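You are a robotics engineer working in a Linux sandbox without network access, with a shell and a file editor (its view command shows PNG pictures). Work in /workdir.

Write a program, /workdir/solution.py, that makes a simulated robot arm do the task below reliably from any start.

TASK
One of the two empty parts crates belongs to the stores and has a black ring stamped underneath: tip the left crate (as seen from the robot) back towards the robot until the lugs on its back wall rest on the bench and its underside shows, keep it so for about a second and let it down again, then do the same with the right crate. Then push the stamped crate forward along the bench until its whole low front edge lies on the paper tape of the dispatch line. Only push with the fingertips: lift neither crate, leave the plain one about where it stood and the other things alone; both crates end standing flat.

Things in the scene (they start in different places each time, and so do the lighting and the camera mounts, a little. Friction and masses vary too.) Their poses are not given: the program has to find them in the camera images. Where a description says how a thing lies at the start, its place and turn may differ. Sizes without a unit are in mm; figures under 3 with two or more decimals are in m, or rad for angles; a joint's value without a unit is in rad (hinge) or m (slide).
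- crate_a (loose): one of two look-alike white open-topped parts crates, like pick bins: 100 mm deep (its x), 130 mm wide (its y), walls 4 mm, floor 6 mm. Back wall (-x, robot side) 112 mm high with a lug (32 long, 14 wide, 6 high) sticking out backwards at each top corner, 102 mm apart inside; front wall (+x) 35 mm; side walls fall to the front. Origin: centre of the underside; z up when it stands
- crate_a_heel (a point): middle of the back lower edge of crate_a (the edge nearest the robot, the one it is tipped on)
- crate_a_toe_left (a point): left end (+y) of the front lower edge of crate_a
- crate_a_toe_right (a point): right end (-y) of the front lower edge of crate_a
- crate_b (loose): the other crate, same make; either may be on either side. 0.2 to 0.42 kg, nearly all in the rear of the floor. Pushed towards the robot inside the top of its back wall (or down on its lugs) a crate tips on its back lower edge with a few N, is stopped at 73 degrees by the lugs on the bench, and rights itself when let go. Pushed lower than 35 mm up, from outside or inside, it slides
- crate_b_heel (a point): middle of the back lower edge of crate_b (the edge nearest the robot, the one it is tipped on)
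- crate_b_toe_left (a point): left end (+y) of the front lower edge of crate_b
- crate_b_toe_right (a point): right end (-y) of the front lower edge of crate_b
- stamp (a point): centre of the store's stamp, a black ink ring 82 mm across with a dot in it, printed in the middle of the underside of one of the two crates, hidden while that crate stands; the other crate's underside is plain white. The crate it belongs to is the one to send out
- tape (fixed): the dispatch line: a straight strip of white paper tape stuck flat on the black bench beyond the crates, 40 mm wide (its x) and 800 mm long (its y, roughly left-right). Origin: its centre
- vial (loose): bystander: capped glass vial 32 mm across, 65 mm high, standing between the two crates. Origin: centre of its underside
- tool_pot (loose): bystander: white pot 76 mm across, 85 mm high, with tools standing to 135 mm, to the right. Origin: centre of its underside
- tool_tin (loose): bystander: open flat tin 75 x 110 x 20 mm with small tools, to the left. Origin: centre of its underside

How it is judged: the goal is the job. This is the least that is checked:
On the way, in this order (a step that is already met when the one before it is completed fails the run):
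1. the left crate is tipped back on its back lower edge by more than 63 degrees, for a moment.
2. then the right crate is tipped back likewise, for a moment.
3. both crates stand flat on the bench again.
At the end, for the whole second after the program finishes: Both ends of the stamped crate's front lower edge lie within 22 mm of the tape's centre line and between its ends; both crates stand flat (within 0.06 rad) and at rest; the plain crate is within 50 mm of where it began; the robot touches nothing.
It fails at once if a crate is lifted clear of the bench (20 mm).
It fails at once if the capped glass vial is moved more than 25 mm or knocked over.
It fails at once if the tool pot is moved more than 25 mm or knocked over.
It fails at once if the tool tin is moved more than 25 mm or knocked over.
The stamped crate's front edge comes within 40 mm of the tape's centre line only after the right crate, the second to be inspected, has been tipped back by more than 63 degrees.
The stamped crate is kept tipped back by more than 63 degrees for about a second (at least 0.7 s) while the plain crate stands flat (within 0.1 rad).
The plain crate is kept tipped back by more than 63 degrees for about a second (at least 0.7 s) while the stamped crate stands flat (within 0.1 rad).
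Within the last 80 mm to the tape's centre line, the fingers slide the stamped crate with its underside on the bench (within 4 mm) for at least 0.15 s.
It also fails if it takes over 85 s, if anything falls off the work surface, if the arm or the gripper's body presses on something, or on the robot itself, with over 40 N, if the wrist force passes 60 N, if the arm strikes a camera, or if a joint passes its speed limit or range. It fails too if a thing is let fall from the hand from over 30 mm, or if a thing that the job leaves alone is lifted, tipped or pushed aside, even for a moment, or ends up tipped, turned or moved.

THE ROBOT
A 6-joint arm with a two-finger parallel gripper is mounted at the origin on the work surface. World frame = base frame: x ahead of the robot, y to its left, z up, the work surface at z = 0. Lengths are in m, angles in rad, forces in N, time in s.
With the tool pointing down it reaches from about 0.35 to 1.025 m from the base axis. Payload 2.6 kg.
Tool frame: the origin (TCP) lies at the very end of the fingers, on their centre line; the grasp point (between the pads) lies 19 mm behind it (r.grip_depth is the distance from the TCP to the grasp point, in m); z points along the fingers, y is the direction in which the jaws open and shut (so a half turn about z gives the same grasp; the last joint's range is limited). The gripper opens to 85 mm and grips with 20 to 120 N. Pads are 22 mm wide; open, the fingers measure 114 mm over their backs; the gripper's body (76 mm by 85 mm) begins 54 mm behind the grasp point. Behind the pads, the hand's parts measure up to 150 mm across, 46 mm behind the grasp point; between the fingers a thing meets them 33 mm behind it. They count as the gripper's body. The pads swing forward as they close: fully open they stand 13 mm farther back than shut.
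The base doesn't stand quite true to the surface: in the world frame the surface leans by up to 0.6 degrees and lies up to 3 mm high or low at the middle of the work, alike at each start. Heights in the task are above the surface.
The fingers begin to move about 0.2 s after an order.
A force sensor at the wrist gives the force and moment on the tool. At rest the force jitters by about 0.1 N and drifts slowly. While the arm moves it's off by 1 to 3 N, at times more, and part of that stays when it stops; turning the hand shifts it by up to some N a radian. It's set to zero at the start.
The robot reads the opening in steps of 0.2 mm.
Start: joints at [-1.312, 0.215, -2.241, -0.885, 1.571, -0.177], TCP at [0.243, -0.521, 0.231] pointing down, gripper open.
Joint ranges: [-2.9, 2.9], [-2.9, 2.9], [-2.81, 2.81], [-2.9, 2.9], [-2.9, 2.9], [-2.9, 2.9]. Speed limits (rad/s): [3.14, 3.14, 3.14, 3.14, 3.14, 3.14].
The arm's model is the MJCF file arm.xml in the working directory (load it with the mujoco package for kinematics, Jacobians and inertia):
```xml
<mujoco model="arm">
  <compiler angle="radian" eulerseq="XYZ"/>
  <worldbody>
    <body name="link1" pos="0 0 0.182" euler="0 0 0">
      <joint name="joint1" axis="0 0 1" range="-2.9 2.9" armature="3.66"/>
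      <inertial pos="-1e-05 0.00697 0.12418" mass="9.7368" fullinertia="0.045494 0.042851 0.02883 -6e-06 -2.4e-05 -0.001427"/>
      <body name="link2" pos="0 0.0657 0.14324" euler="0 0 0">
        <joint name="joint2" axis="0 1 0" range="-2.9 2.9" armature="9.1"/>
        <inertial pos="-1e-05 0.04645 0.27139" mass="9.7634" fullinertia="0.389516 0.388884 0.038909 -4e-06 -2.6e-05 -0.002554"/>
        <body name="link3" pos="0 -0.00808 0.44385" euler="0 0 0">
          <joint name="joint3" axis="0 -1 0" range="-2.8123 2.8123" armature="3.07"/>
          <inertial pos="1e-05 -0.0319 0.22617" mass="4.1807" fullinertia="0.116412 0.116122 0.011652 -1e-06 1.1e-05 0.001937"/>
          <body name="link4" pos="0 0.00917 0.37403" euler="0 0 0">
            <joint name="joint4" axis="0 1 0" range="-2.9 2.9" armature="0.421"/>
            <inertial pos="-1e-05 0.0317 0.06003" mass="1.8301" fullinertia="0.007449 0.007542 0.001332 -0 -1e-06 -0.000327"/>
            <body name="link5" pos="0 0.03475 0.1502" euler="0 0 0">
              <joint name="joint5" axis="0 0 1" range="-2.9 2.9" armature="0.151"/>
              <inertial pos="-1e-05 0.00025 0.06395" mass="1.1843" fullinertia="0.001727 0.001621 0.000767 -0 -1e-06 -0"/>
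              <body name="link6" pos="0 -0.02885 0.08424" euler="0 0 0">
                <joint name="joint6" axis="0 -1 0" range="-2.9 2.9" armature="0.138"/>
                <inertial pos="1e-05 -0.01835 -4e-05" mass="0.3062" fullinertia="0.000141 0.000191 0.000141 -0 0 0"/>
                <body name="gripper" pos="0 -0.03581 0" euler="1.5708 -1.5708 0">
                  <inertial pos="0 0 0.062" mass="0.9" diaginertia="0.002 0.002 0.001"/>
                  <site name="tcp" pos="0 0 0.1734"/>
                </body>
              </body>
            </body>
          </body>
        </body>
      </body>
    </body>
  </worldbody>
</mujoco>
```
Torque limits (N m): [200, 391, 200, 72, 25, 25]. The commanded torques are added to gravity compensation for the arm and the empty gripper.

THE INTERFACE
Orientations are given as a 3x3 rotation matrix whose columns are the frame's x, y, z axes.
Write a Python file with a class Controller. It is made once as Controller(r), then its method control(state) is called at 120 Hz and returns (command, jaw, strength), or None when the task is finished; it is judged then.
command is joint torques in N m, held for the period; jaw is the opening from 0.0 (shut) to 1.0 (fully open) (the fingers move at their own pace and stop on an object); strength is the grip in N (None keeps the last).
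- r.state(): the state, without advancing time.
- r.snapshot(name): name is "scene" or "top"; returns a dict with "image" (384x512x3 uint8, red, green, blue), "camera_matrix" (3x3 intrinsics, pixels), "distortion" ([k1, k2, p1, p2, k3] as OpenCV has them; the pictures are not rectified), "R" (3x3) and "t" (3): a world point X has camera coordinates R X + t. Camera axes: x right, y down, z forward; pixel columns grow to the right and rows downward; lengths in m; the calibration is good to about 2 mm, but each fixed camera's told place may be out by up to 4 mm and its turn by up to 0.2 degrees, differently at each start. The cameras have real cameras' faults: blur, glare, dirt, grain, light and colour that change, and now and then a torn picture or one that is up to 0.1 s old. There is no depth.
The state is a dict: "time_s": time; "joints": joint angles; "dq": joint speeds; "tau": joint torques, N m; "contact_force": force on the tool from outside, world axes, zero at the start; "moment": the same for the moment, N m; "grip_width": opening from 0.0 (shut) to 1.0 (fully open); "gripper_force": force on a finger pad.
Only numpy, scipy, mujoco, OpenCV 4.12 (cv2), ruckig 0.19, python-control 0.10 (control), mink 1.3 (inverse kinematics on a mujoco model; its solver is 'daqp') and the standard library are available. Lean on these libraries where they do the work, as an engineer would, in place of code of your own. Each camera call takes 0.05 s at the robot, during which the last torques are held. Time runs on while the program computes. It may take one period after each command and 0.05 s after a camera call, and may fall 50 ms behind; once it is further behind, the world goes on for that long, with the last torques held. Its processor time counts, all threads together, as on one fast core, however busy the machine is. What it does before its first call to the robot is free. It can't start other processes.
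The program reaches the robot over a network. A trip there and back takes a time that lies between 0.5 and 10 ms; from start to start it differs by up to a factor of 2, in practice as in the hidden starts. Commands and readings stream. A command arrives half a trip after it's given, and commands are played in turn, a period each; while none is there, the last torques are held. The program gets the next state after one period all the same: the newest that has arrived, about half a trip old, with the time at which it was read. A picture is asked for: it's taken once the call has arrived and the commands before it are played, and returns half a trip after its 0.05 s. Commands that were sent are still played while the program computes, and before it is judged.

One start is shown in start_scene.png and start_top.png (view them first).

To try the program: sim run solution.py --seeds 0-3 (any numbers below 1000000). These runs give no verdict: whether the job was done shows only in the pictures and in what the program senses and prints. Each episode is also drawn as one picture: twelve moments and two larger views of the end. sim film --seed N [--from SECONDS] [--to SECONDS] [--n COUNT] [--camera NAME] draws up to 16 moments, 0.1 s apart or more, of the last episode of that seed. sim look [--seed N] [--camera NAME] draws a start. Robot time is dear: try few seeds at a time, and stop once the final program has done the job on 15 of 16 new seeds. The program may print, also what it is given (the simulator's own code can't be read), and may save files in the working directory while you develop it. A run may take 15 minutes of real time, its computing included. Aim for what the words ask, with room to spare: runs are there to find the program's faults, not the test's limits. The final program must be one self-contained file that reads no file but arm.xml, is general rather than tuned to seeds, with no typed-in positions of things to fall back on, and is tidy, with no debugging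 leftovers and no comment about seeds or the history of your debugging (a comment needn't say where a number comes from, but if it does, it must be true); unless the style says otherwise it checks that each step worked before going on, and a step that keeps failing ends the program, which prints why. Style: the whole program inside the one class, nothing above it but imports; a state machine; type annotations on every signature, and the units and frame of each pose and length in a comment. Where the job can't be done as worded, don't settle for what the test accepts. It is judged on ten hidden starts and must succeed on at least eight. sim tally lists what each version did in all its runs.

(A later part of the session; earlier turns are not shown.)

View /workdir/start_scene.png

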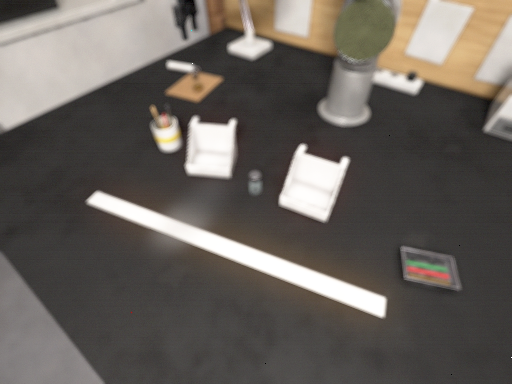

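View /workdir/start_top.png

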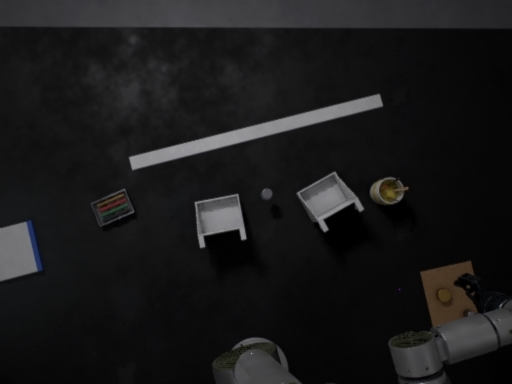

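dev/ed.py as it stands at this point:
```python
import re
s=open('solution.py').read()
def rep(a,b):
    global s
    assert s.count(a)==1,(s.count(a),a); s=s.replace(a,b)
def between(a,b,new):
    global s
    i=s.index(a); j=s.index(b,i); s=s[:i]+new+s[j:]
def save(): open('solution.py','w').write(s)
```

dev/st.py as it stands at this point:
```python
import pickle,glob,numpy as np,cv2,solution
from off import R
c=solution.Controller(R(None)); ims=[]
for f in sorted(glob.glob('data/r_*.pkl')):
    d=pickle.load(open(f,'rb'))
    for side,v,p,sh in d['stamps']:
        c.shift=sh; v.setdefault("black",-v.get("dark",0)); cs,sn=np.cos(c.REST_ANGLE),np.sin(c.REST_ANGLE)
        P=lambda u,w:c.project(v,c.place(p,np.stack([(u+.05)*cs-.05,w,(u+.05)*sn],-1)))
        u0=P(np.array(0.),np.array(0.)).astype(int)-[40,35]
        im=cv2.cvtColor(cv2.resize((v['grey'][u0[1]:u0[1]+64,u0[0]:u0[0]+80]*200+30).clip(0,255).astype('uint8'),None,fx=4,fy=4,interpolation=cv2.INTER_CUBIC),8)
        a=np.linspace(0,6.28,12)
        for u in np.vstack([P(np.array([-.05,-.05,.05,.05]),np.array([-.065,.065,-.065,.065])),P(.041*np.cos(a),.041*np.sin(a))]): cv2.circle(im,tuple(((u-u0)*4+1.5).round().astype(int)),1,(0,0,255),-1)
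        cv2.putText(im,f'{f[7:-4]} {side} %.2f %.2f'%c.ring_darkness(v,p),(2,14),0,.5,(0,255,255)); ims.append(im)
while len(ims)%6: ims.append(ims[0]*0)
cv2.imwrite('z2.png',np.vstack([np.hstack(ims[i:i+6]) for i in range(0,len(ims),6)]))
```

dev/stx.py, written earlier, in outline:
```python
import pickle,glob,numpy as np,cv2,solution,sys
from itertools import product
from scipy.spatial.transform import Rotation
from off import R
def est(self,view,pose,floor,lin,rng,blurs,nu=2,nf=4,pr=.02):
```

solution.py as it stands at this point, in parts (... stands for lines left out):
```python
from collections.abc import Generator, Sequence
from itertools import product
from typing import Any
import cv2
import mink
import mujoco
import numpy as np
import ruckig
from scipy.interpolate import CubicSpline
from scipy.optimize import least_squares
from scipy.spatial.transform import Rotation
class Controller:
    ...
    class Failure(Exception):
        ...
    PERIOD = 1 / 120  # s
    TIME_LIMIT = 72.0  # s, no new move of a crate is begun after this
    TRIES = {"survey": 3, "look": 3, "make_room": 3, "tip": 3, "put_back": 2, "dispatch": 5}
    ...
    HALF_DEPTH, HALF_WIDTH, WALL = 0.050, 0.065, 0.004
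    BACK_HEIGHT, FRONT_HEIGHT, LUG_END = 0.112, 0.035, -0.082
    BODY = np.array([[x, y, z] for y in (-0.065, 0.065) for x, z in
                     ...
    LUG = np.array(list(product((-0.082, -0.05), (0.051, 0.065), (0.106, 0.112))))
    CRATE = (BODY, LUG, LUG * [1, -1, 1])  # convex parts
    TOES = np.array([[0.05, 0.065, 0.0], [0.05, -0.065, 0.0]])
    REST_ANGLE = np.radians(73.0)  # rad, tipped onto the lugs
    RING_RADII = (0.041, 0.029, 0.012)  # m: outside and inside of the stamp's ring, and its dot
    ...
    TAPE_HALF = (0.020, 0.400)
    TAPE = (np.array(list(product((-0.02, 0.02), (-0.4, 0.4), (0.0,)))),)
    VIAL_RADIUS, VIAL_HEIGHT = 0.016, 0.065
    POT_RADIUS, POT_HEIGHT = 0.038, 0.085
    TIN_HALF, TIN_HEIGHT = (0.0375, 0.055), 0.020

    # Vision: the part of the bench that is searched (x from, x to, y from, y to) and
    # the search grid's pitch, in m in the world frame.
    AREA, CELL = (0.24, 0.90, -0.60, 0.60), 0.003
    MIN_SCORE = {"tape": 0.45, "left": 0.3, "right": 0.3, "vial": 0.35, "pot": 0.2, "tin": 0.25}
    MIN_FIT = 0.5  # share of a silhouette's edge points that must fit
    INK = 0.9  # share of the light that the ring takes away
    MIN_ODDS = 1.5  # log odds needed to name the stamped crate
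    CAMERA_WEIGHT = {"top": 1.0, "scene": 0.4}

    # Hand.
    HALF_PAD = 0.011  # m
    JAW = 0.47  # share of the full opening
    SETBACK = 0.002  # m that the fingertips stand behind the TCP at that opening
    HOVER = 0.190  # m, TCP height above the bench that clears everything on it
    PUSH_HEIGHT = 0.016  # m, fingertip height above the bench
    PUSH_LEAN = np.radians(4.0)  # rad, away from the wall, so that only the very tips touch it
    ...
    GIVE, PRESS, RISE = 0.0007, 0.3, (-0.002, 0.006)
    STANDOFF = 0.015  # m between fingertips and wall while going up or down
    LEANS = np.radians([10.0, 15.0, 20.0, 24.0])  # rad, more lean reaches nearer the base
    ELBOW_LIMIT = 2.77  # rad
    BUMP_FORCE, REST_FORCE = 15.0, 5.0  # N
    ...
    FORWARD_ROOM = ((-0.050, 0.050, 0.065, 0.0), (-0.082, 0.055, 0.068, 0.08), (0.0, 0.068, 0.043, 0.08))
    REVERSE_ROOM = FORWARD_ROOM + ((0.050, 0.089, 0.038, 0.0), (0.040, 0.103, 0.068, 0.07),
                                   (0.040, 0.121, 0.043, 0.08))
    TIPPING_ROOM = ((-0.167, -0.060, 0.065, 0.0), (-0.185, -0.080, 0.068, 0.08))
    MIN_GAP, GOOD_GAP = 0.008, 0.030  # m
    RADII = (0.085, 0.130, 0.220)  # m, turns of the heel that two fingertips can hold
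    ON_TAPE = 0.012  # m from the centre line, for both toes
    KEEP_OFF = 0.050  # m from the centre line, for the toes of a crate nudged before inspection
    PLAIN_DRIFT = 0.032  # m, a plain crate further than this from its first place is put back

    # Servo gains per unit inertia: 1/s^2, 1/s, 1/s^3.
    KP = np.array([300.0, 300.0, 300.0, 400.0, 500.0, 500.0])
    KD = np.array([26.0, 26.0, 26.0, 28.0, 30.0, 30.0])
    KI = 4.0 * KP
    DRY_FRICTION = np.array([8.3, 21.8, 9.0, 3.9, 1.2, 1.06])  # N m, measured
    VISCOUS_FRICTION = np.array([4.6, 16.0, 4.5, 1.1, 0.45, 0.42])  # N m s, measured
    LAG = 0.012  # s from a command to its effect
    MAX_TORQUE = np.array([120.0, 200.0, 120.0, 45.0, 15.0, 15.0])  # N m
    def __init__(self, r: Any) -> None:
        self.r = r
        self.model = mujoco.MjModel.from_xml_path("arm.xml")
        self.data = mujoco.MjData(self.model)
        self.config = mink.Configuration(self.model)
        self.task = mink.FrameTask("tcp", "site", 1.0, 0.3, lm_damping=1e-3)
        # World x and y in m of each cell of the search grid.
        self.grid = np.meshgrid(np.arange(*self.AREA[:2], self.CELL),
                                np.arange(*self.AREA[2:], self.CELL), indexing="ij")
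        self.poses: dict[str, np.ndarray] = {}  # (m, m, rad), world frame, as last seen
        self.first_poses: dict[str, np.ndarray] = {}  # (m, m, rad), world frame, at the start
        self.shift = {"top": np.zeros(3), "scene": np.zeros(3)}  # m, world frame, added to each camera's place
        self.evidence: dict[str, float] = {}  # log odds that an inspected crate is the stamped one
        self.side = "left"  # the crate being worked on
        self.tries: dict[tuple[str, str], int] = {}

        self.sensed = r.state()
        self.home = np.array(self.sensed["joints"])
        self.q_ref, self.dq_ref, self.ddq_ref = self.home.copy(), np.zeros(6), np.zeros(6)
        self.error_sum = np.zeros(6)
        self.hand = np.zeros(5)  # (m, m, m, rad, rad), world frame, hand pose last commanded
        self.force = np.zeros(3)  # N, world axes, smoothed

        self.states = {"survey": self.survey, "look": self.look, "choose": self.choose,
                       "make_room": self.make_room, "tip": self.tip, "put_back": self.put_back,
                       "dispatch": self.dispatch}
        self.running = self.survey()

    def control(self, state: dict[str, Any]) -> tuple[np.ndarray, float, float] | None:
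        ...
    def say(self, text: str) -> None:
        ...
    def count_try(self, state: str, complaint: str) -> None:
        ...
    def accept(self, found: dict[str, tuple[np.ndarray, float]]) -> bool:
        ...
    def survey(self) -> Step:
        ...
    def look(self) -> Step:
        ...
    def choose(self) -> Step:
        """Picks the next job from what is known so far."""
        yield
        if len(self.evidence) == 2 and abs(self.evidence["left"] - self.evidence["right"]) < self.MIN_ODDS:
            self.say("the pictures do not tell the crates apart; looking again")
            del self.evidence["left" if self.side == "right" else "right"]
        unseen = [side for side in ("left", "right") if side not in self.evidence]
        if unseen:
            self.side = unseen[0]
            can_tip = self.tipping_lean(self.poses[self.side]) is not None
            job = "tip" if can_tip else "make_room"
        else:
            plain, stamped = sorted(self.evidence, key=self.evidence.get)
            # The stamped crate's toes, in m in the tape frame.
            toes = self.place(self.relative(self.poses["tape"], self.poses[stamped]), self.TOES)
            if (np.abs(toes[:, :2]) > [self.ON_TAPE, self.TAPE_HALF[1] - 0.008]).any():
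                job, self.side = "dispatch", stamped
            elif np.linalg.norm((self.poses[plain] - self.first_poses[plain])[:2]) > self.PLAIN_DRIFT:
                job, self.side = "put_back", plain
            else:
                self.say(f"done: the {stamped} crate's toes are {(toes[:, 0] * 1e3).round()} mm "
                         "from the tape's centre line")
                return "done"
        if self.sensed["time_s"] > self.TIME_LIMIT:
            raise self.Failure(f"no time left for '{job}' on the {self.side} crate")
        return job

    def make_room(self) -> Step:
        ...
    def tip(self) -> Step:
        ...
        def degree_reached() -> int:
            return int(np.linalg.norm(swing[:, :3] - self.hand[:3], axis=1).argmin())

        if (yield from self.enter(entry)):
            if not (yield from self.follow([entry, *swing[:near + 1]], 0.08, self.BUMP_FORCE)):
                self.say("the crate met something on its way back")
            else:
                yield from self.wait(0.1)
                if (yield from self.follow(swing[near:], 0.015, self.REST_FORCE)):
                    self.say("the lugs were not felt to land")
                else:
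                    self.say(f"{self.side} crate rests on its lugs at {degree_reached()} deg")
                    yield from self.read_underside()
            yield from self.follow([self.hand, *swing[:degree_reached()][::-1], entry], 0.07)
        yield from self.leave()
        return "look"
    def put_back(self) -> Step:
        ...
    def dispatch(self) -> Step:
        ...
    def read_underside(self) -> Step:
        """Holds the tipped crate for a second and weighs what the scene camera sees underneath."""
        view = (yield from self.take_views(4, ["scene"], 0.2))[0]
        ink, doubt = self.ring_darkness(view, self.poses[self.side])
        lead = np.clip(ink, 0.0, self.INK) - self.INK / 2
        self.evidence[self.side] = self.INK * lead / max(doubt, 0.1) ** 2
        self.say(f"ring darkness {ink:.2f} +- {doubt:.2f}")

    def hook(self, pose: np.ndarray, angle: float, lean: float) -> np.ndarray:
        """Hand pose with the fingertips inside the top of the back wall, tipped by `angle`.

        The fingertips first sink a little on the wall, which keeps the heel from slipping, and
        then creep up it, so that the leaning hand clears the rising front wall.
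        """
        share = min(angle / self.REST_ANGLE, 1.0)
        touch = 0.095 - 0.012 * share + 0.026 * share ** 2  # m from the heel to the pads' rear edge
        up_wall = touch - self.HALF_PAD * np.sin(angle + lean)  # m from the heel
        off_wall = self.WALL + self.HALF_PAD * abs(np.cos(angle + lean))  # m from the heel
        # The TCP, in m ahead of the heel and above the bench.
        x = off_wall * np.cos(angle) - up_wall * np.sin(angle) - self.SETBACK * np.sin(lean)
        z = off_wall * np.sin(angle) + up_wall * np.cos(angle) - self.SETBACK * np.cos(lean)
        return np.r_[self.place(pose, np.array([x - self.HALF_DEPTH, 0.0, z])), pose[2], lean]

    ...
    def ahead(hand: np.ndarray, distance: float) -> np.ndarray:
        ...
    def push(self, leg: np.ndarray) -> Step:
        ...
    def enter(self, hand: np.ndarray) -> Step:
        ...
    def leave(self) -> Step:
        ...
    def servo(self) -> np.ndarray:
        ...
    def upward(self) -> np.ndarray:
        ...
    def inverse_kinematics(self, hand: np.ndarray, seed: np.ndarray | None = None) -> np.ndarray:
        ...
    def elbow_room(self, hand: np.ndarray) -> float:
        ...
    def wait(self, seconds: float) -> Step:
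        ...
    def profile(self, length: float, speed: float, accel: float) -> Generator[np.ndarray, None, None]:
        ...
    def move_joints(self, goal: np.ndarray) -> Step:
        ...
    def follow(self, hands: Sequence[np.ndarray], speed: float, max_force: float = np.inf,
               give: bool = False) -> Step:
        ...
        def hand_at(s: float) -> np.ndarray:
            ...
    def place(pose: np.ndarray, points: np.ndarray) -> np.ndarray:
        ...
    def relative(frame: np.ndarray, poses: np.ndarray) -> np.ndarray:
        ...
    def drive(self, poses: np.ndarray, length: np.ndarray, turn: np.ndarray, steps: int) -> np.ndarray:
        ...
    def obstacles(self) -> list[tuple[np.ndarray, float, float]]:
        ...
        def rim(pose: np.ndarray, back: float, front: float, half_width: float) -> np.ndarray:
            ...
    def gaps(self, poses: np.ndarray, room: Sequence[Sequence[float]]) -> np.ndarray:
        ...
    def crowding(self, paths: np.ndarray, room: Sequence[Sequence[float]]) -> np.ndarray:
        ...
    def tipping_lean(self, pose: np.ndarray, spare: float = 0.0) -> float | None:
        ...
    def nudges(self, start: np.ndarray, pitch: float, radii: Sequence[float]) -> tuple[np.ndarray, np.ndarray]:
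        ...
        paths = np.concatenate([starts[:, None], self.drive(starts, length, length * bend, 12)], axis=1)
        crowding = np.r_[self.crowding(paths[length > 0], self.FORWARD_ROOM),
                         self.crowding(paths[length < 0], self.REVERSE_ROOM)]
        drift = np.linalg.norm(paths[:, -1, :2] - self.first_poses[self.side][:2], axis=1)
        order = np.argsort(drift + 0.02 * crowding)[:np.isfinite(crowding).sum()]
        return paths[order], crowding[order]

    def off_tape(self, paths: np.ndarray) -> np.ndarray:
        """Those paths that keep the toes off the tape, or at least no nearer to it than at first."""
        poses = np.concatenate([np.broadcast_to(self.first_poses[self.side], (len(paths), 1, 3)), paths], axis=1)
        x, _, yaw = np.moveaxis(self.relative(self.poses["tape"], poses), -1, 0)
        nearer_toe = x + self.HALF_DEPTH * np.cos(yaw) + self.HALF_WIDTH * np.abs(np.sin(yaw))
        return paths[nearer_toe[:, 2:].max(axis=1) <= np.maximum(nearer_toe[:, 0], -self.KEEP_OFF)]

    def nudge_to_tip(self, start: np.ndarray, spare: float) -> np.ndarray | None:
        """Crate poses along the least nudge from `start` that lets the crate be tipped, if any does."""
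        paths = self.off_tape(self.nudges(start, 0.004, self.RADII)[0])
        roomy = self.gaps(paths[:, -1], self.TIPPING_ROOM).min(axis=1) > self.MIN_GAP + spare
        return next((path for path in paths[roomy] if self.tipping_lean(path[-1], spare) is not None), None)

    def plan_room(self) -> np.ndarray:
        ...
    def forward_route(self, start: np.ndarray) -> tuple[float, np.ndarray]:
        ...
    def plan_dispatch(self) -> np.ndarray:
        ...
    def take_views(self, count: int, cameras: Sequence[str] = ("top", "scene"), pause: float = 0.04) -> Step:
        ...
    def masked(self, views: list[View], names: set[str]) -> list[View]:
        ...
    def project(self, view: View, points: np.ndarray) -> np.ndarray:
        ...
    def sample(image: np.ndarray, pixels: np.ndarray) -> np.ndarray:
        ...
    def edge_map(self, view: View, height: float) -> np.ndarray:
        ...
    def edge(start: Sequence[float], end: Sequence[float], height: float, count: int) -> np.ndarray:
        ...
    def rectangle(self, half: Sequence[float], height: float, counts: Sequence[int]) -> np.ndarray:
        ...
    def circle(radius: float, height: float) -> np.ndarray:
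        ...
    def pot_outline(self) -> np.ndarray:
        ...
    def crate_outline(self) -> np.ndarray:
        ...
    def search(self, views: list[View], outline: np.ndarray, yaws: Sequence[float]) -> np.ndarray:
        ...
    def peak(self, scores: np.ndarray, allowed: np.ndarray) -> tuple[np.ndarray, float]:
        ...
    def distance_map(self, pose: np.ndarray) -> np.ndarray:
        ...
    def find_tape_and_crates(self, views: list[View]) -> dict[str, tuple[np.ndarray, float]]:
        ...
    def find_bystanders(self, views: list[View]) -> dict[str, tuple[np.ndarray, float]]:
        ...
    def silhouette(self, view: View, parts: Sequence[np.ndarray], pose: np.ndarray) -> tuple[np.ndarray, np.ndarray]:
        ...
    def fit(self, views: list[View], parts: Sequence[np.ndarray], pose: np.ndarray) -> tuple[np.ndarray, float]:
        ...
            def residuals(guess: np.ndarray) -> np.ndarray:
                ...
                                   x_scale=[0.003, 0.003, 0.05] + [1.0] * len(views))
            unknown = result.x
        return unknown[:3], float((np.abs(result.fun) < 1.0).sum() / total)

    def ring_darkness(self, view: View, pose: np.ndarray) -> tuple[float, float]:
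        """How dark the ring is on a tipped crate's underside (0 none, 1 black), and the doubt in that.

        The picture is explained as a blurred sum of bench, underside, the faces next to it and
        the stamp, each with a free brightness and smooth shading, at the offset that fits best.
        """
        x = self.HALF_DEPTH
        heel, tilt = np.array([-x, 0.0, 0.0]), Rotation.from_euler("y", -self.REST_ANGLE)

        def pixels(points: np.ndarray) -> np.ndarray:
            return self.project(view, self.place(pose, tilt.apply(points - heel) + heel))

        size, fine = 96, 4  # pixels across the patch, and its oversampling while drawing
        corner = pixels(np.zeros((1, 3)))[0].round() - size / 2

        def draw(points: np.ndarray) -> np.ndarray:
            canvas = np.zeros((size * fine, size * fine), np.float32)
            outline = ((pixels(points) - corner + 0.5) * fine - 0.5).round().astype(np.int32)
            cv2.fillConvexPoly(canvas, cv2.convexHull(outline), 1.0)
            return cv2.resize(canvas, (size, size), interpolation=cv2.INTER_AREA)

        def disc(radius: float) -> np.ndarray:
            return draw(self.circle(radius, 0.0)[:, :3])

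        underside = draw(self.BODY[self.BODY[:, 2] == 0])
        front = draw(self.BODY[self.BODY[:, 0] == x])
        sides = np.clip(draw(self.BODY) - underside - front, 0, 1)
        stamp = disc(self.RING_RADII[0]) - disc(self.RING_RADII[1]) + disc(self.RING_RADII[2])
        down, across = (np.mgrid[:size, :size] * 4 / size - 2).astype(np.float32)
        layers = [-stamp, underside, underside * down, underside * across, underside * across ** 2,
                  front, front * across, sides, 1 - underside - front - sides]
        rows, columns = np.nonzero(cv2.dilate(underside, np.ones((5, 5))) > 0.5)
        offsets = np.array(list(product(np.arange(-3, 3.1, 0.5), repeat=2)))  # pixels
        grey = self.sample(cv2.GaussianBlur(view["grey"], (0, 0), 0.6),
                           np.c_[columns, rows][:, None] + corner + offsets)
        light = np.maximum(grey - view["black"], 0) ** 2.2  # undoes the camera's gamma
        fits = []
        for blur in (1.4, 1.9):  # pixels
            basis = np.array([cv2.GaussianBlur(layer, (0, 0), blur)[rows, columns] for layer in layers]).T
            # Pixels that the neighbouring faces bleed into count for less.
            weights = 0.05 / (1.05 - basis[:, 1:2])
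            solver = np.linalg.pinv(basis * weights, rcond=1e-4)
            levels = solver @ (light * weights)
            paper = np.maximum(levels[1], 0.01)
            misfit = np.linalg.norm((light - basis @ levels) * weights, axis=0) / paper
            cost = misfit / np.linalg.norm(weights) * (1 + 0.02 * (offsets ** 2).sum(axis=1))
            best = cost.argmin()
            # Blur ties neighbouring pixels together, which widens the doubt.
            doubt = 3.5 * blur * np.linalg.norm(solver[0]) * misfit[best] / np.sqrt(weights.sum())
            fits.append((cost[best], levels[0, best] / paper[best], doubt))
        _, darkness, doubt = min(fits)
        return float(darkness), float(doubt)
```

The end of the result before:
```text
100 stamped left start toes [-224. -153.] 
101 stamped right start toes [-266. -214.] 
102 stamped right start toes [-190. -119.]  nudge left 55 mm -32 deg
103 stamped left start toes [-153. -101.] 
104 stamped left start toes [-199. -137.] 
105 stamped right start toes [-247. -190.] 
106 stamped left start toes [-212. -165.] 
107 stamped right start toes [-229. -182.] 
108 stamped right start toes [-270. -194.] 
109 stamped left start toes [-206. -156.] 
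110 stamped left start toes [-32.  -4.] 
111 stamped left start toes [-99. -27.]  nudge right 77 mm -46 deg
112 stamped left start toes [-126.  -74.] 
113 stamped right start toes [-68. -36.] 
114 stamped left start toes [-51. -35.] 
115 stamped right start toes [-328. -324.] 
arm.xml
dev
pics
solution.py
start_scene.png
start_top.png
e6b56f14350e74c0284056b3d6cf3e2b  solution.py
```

```bash
cd /workdir/dev; ln -sf ../solution.py solution.py; ln -sf ../arm.xml arm.xml; cat > e10.py <<'E'
from ed import *
rep('''                    yield from self.read_underside()
''','''                    yield from self.read_underside()
                    drawn = yield from self.draw_back()
                    swing, entry = swing + drawn, entry + drawn
''')
rep('''    def hook(self''','''    def draw_back(self) -> Step:
        """Slides a tipped crate away from the tape if it would come down too near to it too early.

        That concerns only a crate that may be the stamped one while the right crate is still to
        be inspected. Returns the change in the hand pose (m and rad, world frame).
        """
        pose, start = self.poses[self.side], self.hand
        if "right" in self.evidence or self.evidence[self.side] < -self.MIN_ODDS:
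            return np.zeros(5)
        distances = np.arange(0.0, 0.1, 0.004)  # m, straight back
        poses = pose - distances[:, None] * [np.cos(pose[2]), np.sin(pose[2]), 0.0]
        free = np.minimum.accumulate(self.gaps(poses, self.TIPPING_ROOM).min(axis=1)) >= self.MIN_GAP
        distance = distances[np.argmax((self.nearer_toe(poses) < -self.KEEP_OFF) | ~np.r_[free[1:], False])]
        if distance > 0:
            self.say(f"drawing it {distance * 1e3:.0f} mm back from the tape")
            yield from self.follow([start, self.ahead(start, -distance)], 0.06, self.BUMP_FORCE)
            self.poses[self.side] = pose + (self.hand - start)[[0, 1, 3]]
        return self.hand - start

    def hook(self''')
between('    def off_tape','    def nudge_to_tip','''    def nearer_toe(self, poses: np.ndarray) -> np.ndarray:
        """For each crate pose, x in m in the tape frame of the toe that is further forward."""
        x, _, yaw = np.moveaxis(self.relative(self.poses["tape"], poses), -1, 0)
        return x + self.HALF_DEPTH * np.cos(yaw) + self.HALF_WIDTH * np.abs(np.sin(yaw))

    def off_tape(self, paths: np.ndarray) -> np.ndarray:
        """Those paths that keep the toes off the tape, or at least no nearer to it than at first."""
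        limit = max(self.nearer_toe(self.first_poses[self.side]), -self.KEEP_OFF)  # m, tape frame
        return paths[self.nearer_toe(paths[:, 1:]).max(axis=1) <= limit]

''')
rep('for the toes of a crate nudged before inspection','for the toes until both crates are inspected')
rep('PLAIN_DRIFT = 0.032','PLAIN_DRIFT = 0.020')
save()
E
python e10.py; cd ..; ln -sfn dev/data data; cat solution.py dev/devtail.py > dev.py; ls -la solution.py dev/solution.py; sim run dev.py --seeds 110,111 | grep -v printed; cd dev; echo 400_301 455_282 536_232 545_190 > left.txt; python st.py
```

View /workdir/dev/z2.png

```text
lrwxrwxrwx 1 agent agent    14 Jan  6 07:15 dev/solution.py -> ../solution.py
-rw-r--r-- 1 agent agent 51979 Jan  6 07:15 solution.py
seed 110: ran (39.21 s, 0.91 s of it while the program computed)
  peaks (forces smoothed over 0.04 s; joint_speed as a share of its limit): {'wrist_N': 10.43, 'joint_speed': 0.48}
    [  1.3 s] found tape [0.727 0.001 0.245], right [ 0.481 -0.216  0.453], left [0.619 0.157 0.462], vial [ 0.6   -0.015  0.   ], pot [ 0.555 -0.342  0.   ], tin [0.507 0.45  0.35 ]
    [  7.8 s] left crate rests on its lugs at 74 deg
    [  8.9 s] ring darkness 0.84 +- 0.31
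    [  8.9 s] drawing it 48 mm back from the tape
    [ 15.7 s] left crate stands flat, (-1, 2) mm and 1.0 deg from where it was expected
    [ 21.6 s] right crate rests on its lugs at 75 deg
    [ 22.6 s] ring darkness 0.05 +- 0.13
    [ 28.0 s] right crate stands flat, (-1, 0) mm and 0.6 deg from where it was expected
    [ 37.7 s] left crate stands flat, (-3, 0) mm and 0.0 deg from where it was expected
    [ 37.9 s] done: the left crate's toes are [-3. -3.] mm from the tape's centre line
    saved 619_157
seed 111: ran (72.01 s, 1.19 s of it while the program computed)
  peaks (forces smoothed over 0.04 s; joint_speed as a share of its limit): {'wrist_N': 9.68, 'joint_speed': 0.48}
    [  1.4 s] found tape [ 0.699 -0.015  0.265], right [ 0.575 -0.272  0.482], left [0.522 0.238 0.85 ], vial [ 0.522 -0.027  0.   ], pot [ 0.474 -0.381  0.   ], tin [ 0.525  0.42  -0.15 ]
    [  7.9 s] left crate rests on its lugs at 73 deg
    [  8.9 s] ring darkness 0.03 +- 1.37
    [  8.9 s] drawing it 28 mm back from the tape
    [ 15.5 s] left crate stands flat, (1, 1) mm and 0.9 deg from where it was expected
    [ 25.0 s] right crate stands flat, (-1, 1) mm and -0.2 deg from where it was expected
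    [ 30.9 s] right crate rests on its lugs at 75 deg
    [ 31.9 s] ring darkness 1.27 +- 2.92
    [ 37.3 s] right crate stands flat, (-1, -0) mm and -0.2 deg from where it was expected
    [ 37.4 s] the pictures do not tell the crates apart; looking again
    [ 43.5 s] left crate rests on its lugs at 74 deg
    [ 44.5 s] ring darkness 1.07 +- 0.48
    [ 50.4 s] left crate stands flat, (-1, 0) mm and -0.3 deg from where it was expected
    [ 60.8 s] left crate stands flat, (-2, 1) mm and 0.0 deg from where it was expected
    [ 70.6 s] right crate stands flat, (-2, 1) mm and -0.9 deg from where it was expected
    [ 70.7 s] done: the left crate's toes are [-2. -2.] mm from the tape's centre line
    saved 522_238
seed 110 drawn, picture: /workdir/pics/film_46_110.png
seed 111 drawn, picture: /workdir/pics/film_46_111.png
2 run
```

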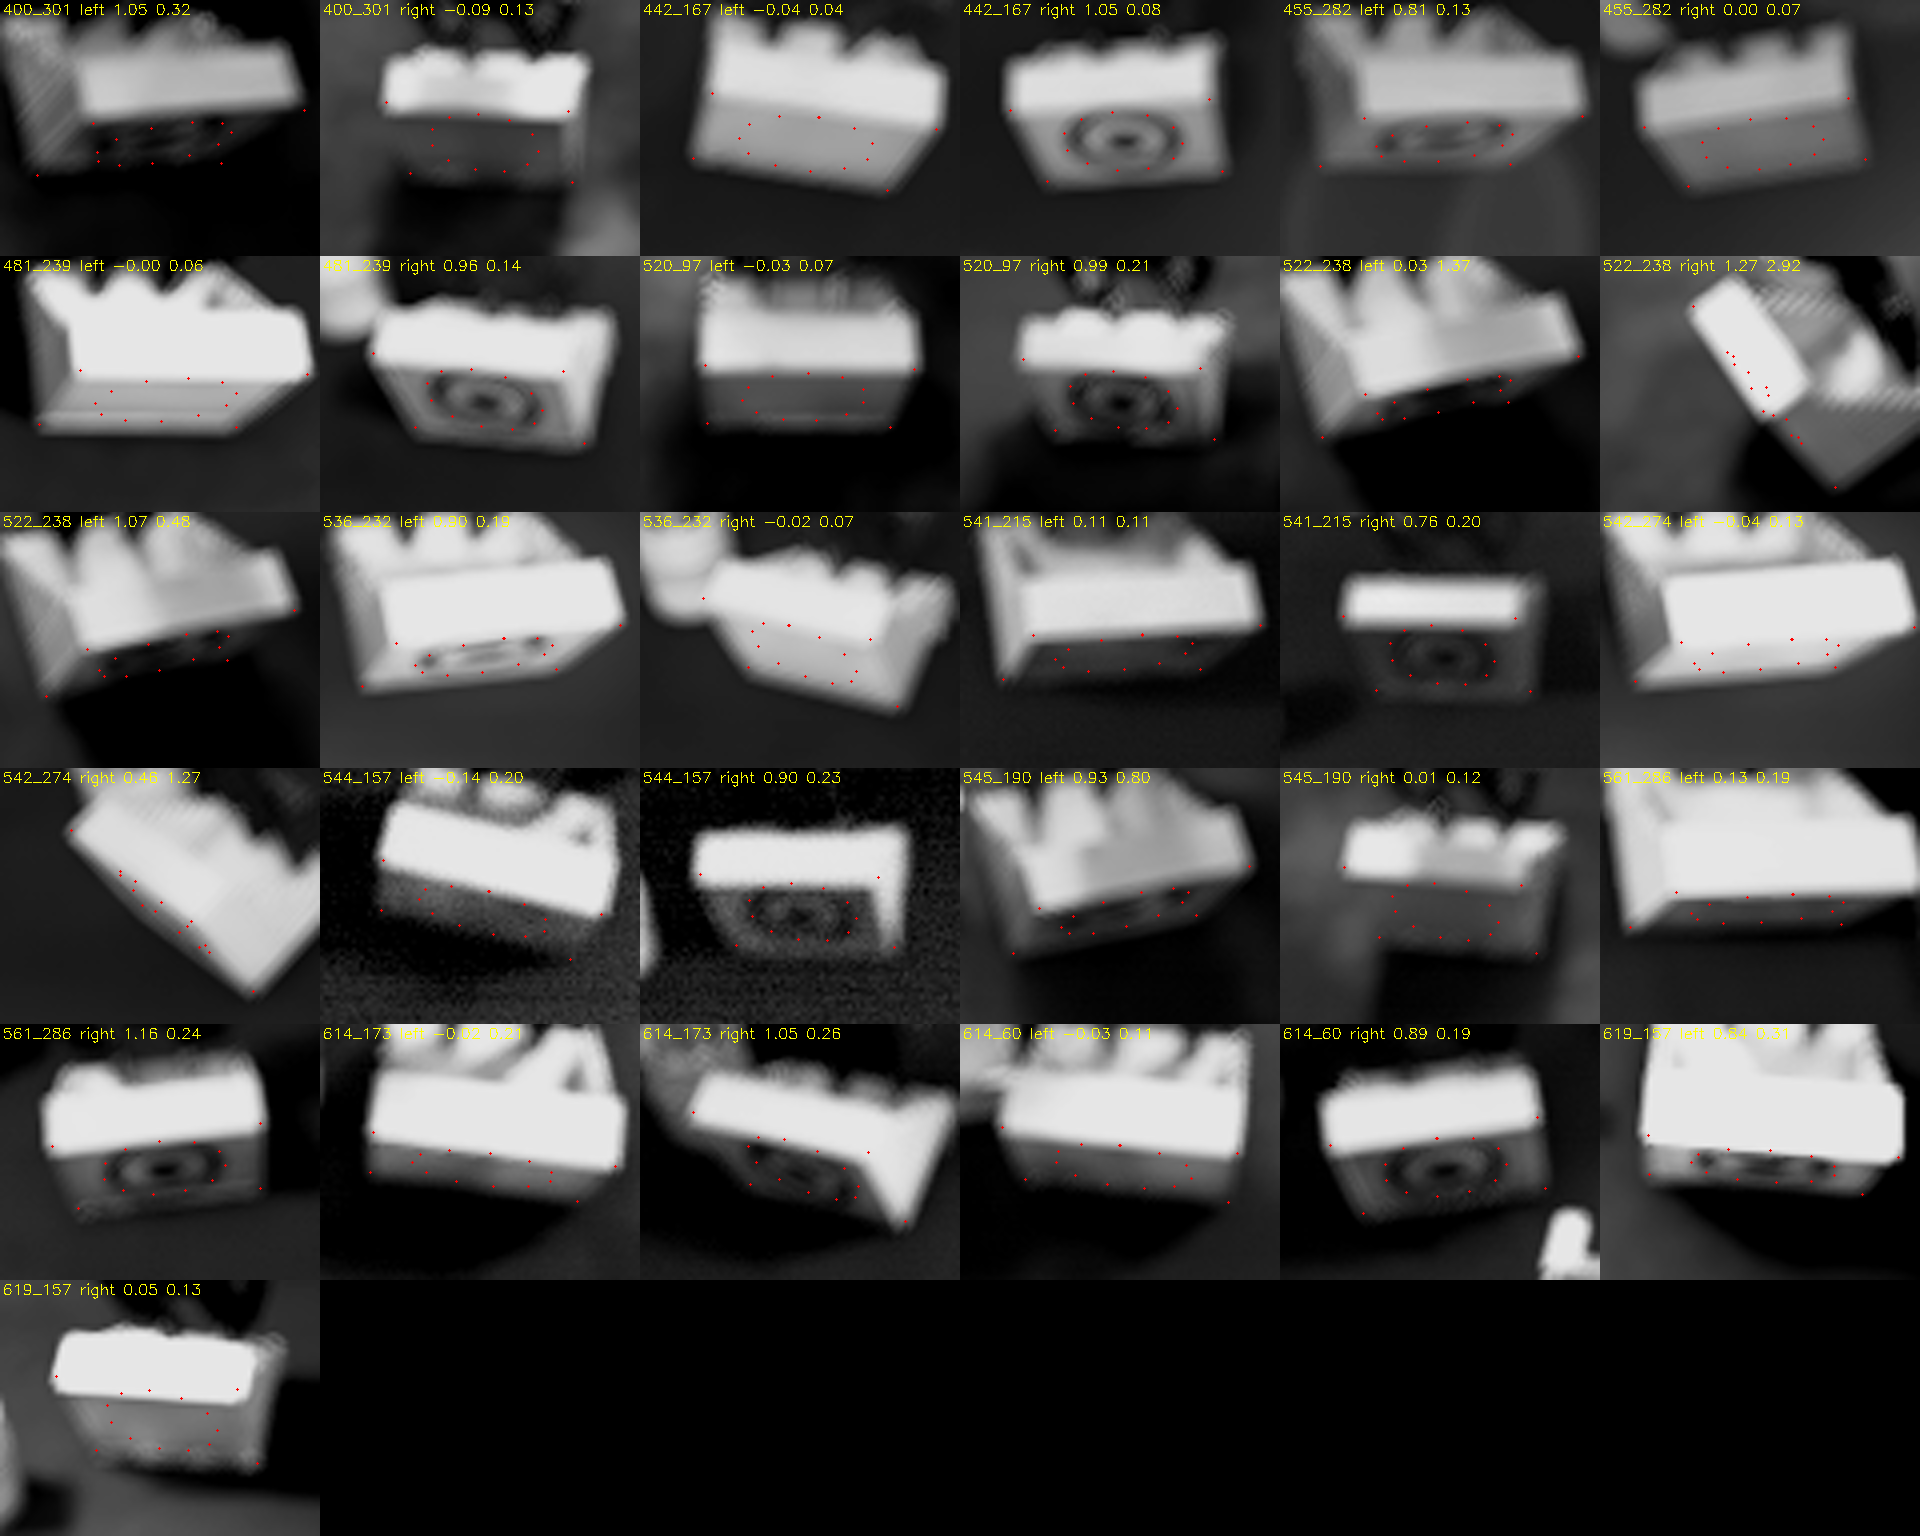

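```bash
cd /workdir/dev; echo 400_301 455_282 536_232 545_190 522_238 619_157 > left.txt; cat > stz.py <<'E'
import sys; from stx import S,c,np,solution
src=open('solution.py').read()
old="weights = 0.05 / (1.05 - basis[:, 1:2])"
for name,new in [('now',old)]+[(f'k{k} p{p}',f"mid=light[:,len(offsets)//2]; fl={k}*(np.median(mid[basis[:,1]>np.percentile(basis[:,1],70)])/mid.max())**{p}; weights = fl / (fl+1 - basis[:, 1:2])") for k,p in((.1,1),(.2,1),(.4,1),(.1,.5))]:
  for bl in ("(1.4, 1.9)","(1.2, 1.5, 1.9)"):
    ns={}; exec(src.replace(old,new).replace("(1.4, 1.9)",bl),ns); f=ns['Controller'].ring_darkness; o=[];lab=[]
    for n,side,v,p,c.shift,l in S:
        if (n,side)!=('522_238','right'): o.append(f(c,v,p)); lab.append(l)
    o=np.array(o); lab=np.array(lab); ev=.9*(o[:,0].clip(0,.9)-.45)/np.maximum(o[:,1],.1)**2
    print(name,bl,'ring',np.sort(o[lab,0])[:4].round(2),'plain',np.sort(o[~lab,0])[-3:].round(2),'weakest ev',np.sort(ev[lab])[:5].round(1),np.sort(ev[~lab])[-3:].round(1))
E
python stz.py
```

```text
now (1.4, 1.9) ring [0.03 0.46 0.76 0.81] plain [0.05 0.11 0.13] weakest ev [-0.2  0.   0.6  1.8  3.8] [-10.   -9.1  -8.3]
now (1.2, 1.5, 1.9) ring [0.03 0.46 0.76 0.79] plain [0.05 0.09 0.11] weakest ev [-0.2  0.   1.2  1.8  3.8] [-17.2  -7.6  -6.8]
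k0.1 p1 (1.4, 1.9) ring [0.45 0.77 0.8  0.84] plain [0.05 0.08 0.16] weakest ev [0.  0.3 0.6 1.2 3.5] [-8.7 -8.3 -2.8]
k0.1 p1 (1.2, 1.5, 1.9) ring [0.45 0.77 0.8  0.84] plain [0.05 0.08 0.12] weakest ev [0.  0.3 0.3 0.8 3.5] [-8.3 -6.5 -2.8]
k0.2 p1 (1.4, 1.9) ring [0.47 0.76 0.81 0.84] plain [0.06 0.09 0.13] weakest ev [0.  0.5 0.6 1.4 3.9] [-9.4 -9.2 -9.1]
k0.2 p1 (1.2, 1.5, 1.9) ring [0.47 0.76 0.81 0.84] plain [0.06 0.09 0.12] weakest ev [0.  0.3 0.5 0.9 3.9] [-9.2 -7.8 -6.9]
k0.4 p1 (1.4, 1.9) ring [-0.22  0.49  0.76  0.82] plain [0.02 0.11 0.13] weakest ev [-1.1  0.1  0.6  1.6  4. ] [-9.9 -9.4 -8.5]
k0.4 p1 (1.2, 1.5, 1.9) ring [-0.25  0.49  0.76  0.82] plain [0.03 0.09 0.1 ] weakest ev [-0.7  0.1  0.6  1.1  4. ] [-18.2  -7.5  -7.1]
k0.1 p0.5 (1.4, 1.9) ring [-0.21  0.46  0.76  0.81] plain [0.05 0.1  0.13] weakest ev [-1.1  0.   0.6  1.7  3.8] [-10.2  -9.1  -9. ]
k0.1 p0.5 (1.2, 1.5, 1.9) ring [-0.24  0.46  0.76  0.81] plain [0.05 0.09 0.1 ] weakest ev [-0.8  0.   0.6  1.2  3.8] [-19.5  -7.7  -6.8]
```

```bash
cd /workdir/dev; cat > e11.py <<'E'
from ed import *
rep('''            # Pixels that the neighbouring faces bleed into count for less.
            weights = 0.05 / (1.05 - basis[:, 1:2])
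''','''            # Pixels that the neighbouring faces bleed into count for less, the more so in shade.
            unshifted, inner = light[:, len(offsets) // 2], basis[:, 1] >= np.percentile(basis[:, 1], 70)
            bearable = max(0.2 * np.median(unshifted[inner]) / unshifted.max(), 0.002)
            weights = bearable / (bearable + 1 - basis[:, 1:2])
''')
rep('''        def pixels(points: np.ndarray)''','''        camera = -view["R"].T @ view["t"]  # m, world frame
        outward = Rotation.from_euler("z", pose[2]).apply(tilt.apply([0.0, 0.0, -1.0]))
        if outward @ (camera - self.place(pose, heel)) <= 0:
            return 0.0, np.inf

        def pixels(points: np.ndarray)''')
rep('''        The picture is explained as a blurred''','''        The doubt is infinite if the underside faces away from the camera.
        The picture is explained as a blurred''')
rep('MIN_ODDS = 1.5','MIN_ODDS = 1.0')
rep('''        self.evidence[self.side] = self.INK * lead / max(doubt, 0.1) ** 2
''','''        self.evidence[self.side] = self.evidence.get(self.side, 0.0) + self.INK * lead / max(doubt, 0.1) ** 2
        self.doubt[self.side] = doubt
''')
rep('''        self.side = "left"  #''','''        self.doubt: dict[str, float] = {}  # in the last reading of each crate's ring
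        self.side = "left"  #''')
between('        if len(self.evidence) == 2','        if unseen:','''        unseen = [side for side in ("left", "right") if side not in self.evidence]
        if not unseen and abs(self.evidence["left"] - self.evidence["right"]) < self.MIN_ODDS:
            self.say("the pictures do not tell the crates apart; looking again under the clearer one")
            unseen = [min(self.doubt, key=self.doubt.get)]
''')
save()
E
python e11.py; python - <<'E'
from stx import *
print([(n,side,int(l),np.round(c.ring_darkness(v,p),2).tolist()) for n,side,v,p,c.shift,l in S if n in('522_238','542_274','545_190','400_301')])
E
cd ..; awk 'length>120' solution.py; md5sum solution.py; sim run solution.py --seeds 200-207 > dev/f1.out 2>&1; grep -v "printed\|found\|drawn\|rests" dev/f1.out | sed 's/peaks (.*limit)//; s/from where it was expected//'
```

```text
[('400_301', 'left', 1, [1.04, 0.31]), ('400_301', 'right', 0, [-0.16, 0.21]), ('522_238', 'left', 1, [1.32, 0.83]), ('522_238', 'right', 0, [0.0, inf]), ('522_238', 'left', 1, [1.03, 0.54]), ('542_274', 'left', 0, [-0.05, 0.11]), ('542_274', 'right', 1, [0.47, 1.06]), ('545_190', 'left', 1, [0.94, 0.93]), ('545_190', 'right', 0, [0.03, 0.17])]
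dffff3328b5f50264cd6ce15b981ec7e  solution.py
seed 200: ran (40.73 s, 1.02 s of it while the program computed)
  : {'wrist_N': 10.93, 'joint_speed': 0.48}
    [  8.9 s] ring darkness 1.03 +- 0.19
    [ 14.6 s] left crate stands flat, (-0, 0) mm and 0.1 deg 
    [ 21.6 s] ring darkness 0.01 +- 0.07
    [ 27.0 s] right crate stands flat, (-0, 0) mm and 0.2 deg 
    [ 39.3 s] left crate stands flat, (-4, -0) mm and -0.2 deg 
    [ 39.4 s] done: the left crate's toes are [-4. -5.] mm from the tape's centre line
seed 201: ran (40.77 s, 1.06 s of it while the program computed)
  : {'wrist_N': 10.03, 'joint_speed': 0.48}
    [  9.1 s] ring darkness 1.15 +- 0.38
    [ 14.8 s] left crate stands flat, (-0, 0) mm and 0.2 deg 
    [ 21.9 s] ring darkness 0.20 +- 0.23
    [ 27.3 s] right crate stands flat, (-0, 0) mm and 0.0 deg 
    [ 39.3 s] left crate stands flat, (-1, -0) mm and 0.4 deg 
    [ 39.5 s] done: the left crate's toes are [-1. -0.] mm from the tape's centre line
seed 202: ran (61.43 s, 1.56 s of it while the program computed)
  : {'wrist_N': 9.2, 'joint_speed': 0.48}
    [ 10.9 s] left crate stands flat, (1, 1) mm and -0.0 deg 
    [ 18.1 s] ring darkness 0.13 +- 0.33
    [ 24.0 s] left crate stands flat, (-1, -0) mm and -0.1 deg 
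    [ 31.1 s] ring darkness 0.88 +- 0.14
    [ 36.7 s] right crate stands flat, (-0, -0) mm and -0.0 deg 
    [ 47.3 s] right crate stands flat, (0, 1) mm and 0.3 deg 
    [ 60.0 s] right crate stands flat, (1, 0) mm and 0.2 deg 
    [ 60.1 s] done: the right crate's toes are [0. 1.] mm from the tape's centre line
seed 203: ran (39.83 s, 1.02 s of it while the program computed)
  : {'wrist_N': 9.54, 'joint_speed': 0.48}
    [  9.1 s] ring darkness 0.45 +- 0.24
    [ 15.0 s] left crate stands flat, (-1, 0) mm and 0.2 deg 
    [ 22.0 s] ring darkness -0.04 +- 0.09
    [ 27.4 s] right crate stands flat, (-0, 0) mm and 0.2 deg 
    [ 38.4 s] left crate stands flat, (-2, -0) mm and 0.1 deg 
    [ 38.5 s] done: the left crate's toes are [-2. -2.] mm from the tape's centre line
seed 204: ran (69.28 s, 1.53 s of it while the program computed)
  : {'wrist_N': 9.08, 'joint_speed': 0.48}
    [ 10.7 s] left crate stands flat, (0, -2) mm and 0.0 deg 
    [ 21.7 s] left crate stands flat, (-2, 0) mm and -0.1 deg 
    [ 28.9 s] ring darkness 0.00 +- inf
    [ 34.7 s] left crate stands flat, (-0, -0) mm and -0.1 deg 
    [ 41.7 s] ring darkness -0.01 +- 0.05
    [ 47.0 s] right crate stands flat, (-0, 0) mm and 0.1 deg 
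    [ 57.5 s] left crate stands flat, (-1, -1) mm and 0.2 deg 
    [ 67.8 s] left crate stands flat, (1, 1) mm and 0.2 deg 
    [ 68.0 s] done: the left crate's toes are [0. 1.] mm from the tape's centre line
seed 205: ran (39.86 s, 1.0 s of it while the program computed)
  : {'wrist_N': 9.45, 'joint_speed': 0.48}
    [  9.2 s] ring darkness 0.57 +- 0.25
    [  9.2 s] drawing it 28 mm back from the tape
    [ 15.8 s] left crate stands flat, (0, 1) mm and 0.7 deg 
    [ 22.8 s] ring darkness -0.00 +- 0.03
    [ 28.2 s] right crate stands flat, (-0, 0) mm and -0.1 deg 
    [ 38.4 s] left crate stands flat, (-0, 0) mm and -0.4 deg 
    [ 38.5 s] done: the left crate's toes are [-0. -1.] mm from the tape's centre line
seed 206: ran (50.78 s, 1.25 s of it while the program computed)
  : {'wrist_N': 11.27, 'joint_speed': 0.48}
    [  8.8 s] ring darkness -0.05 +- 0.23
    [ 14.6 s] left crate stands flat, (-0, -0) mm and -0.1 deg 
    [ 21.7 s] ring darkness 1.34 +- 0.24
    [ 27.2 s] right crate stands flat, (-0, -0) mm and -0.0 deg 
    [ 37.1 s] right crate stands flat, (0, 1) mm and 0.4 deg 
    [ 49.3 s] right crate stands flat, (-3, 0) mm and 0.4 deg 
    [ 49.5 s] done: the right crate's toes are [-4. -3.] mm from the tape's centre line
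seed 207: ran (38.44 s, 1.08 s of it while the program computed)
  : {'wrist_N': 9.48, 'joint_speed': 0.48}
    [  9.1 s] ring darkness 0.09 +- 0.21
    [ 14.9 s] left crate stands flat, (-0, -0) mm and -0.1 deg 
    [ 21.9 s] ring darkness 1.03 +- 0.20
    [ 27.4 s] right crate stands flat, (-0, 0) mm and 0.1 deg 
    [ 36.9 s] right crate stands flat, (-4, 1) mm and 1.5 deg 
    [ 37.1 s] done: the right crate's toes are [-5. -2.] mm from the tape's centre line
8 run
```

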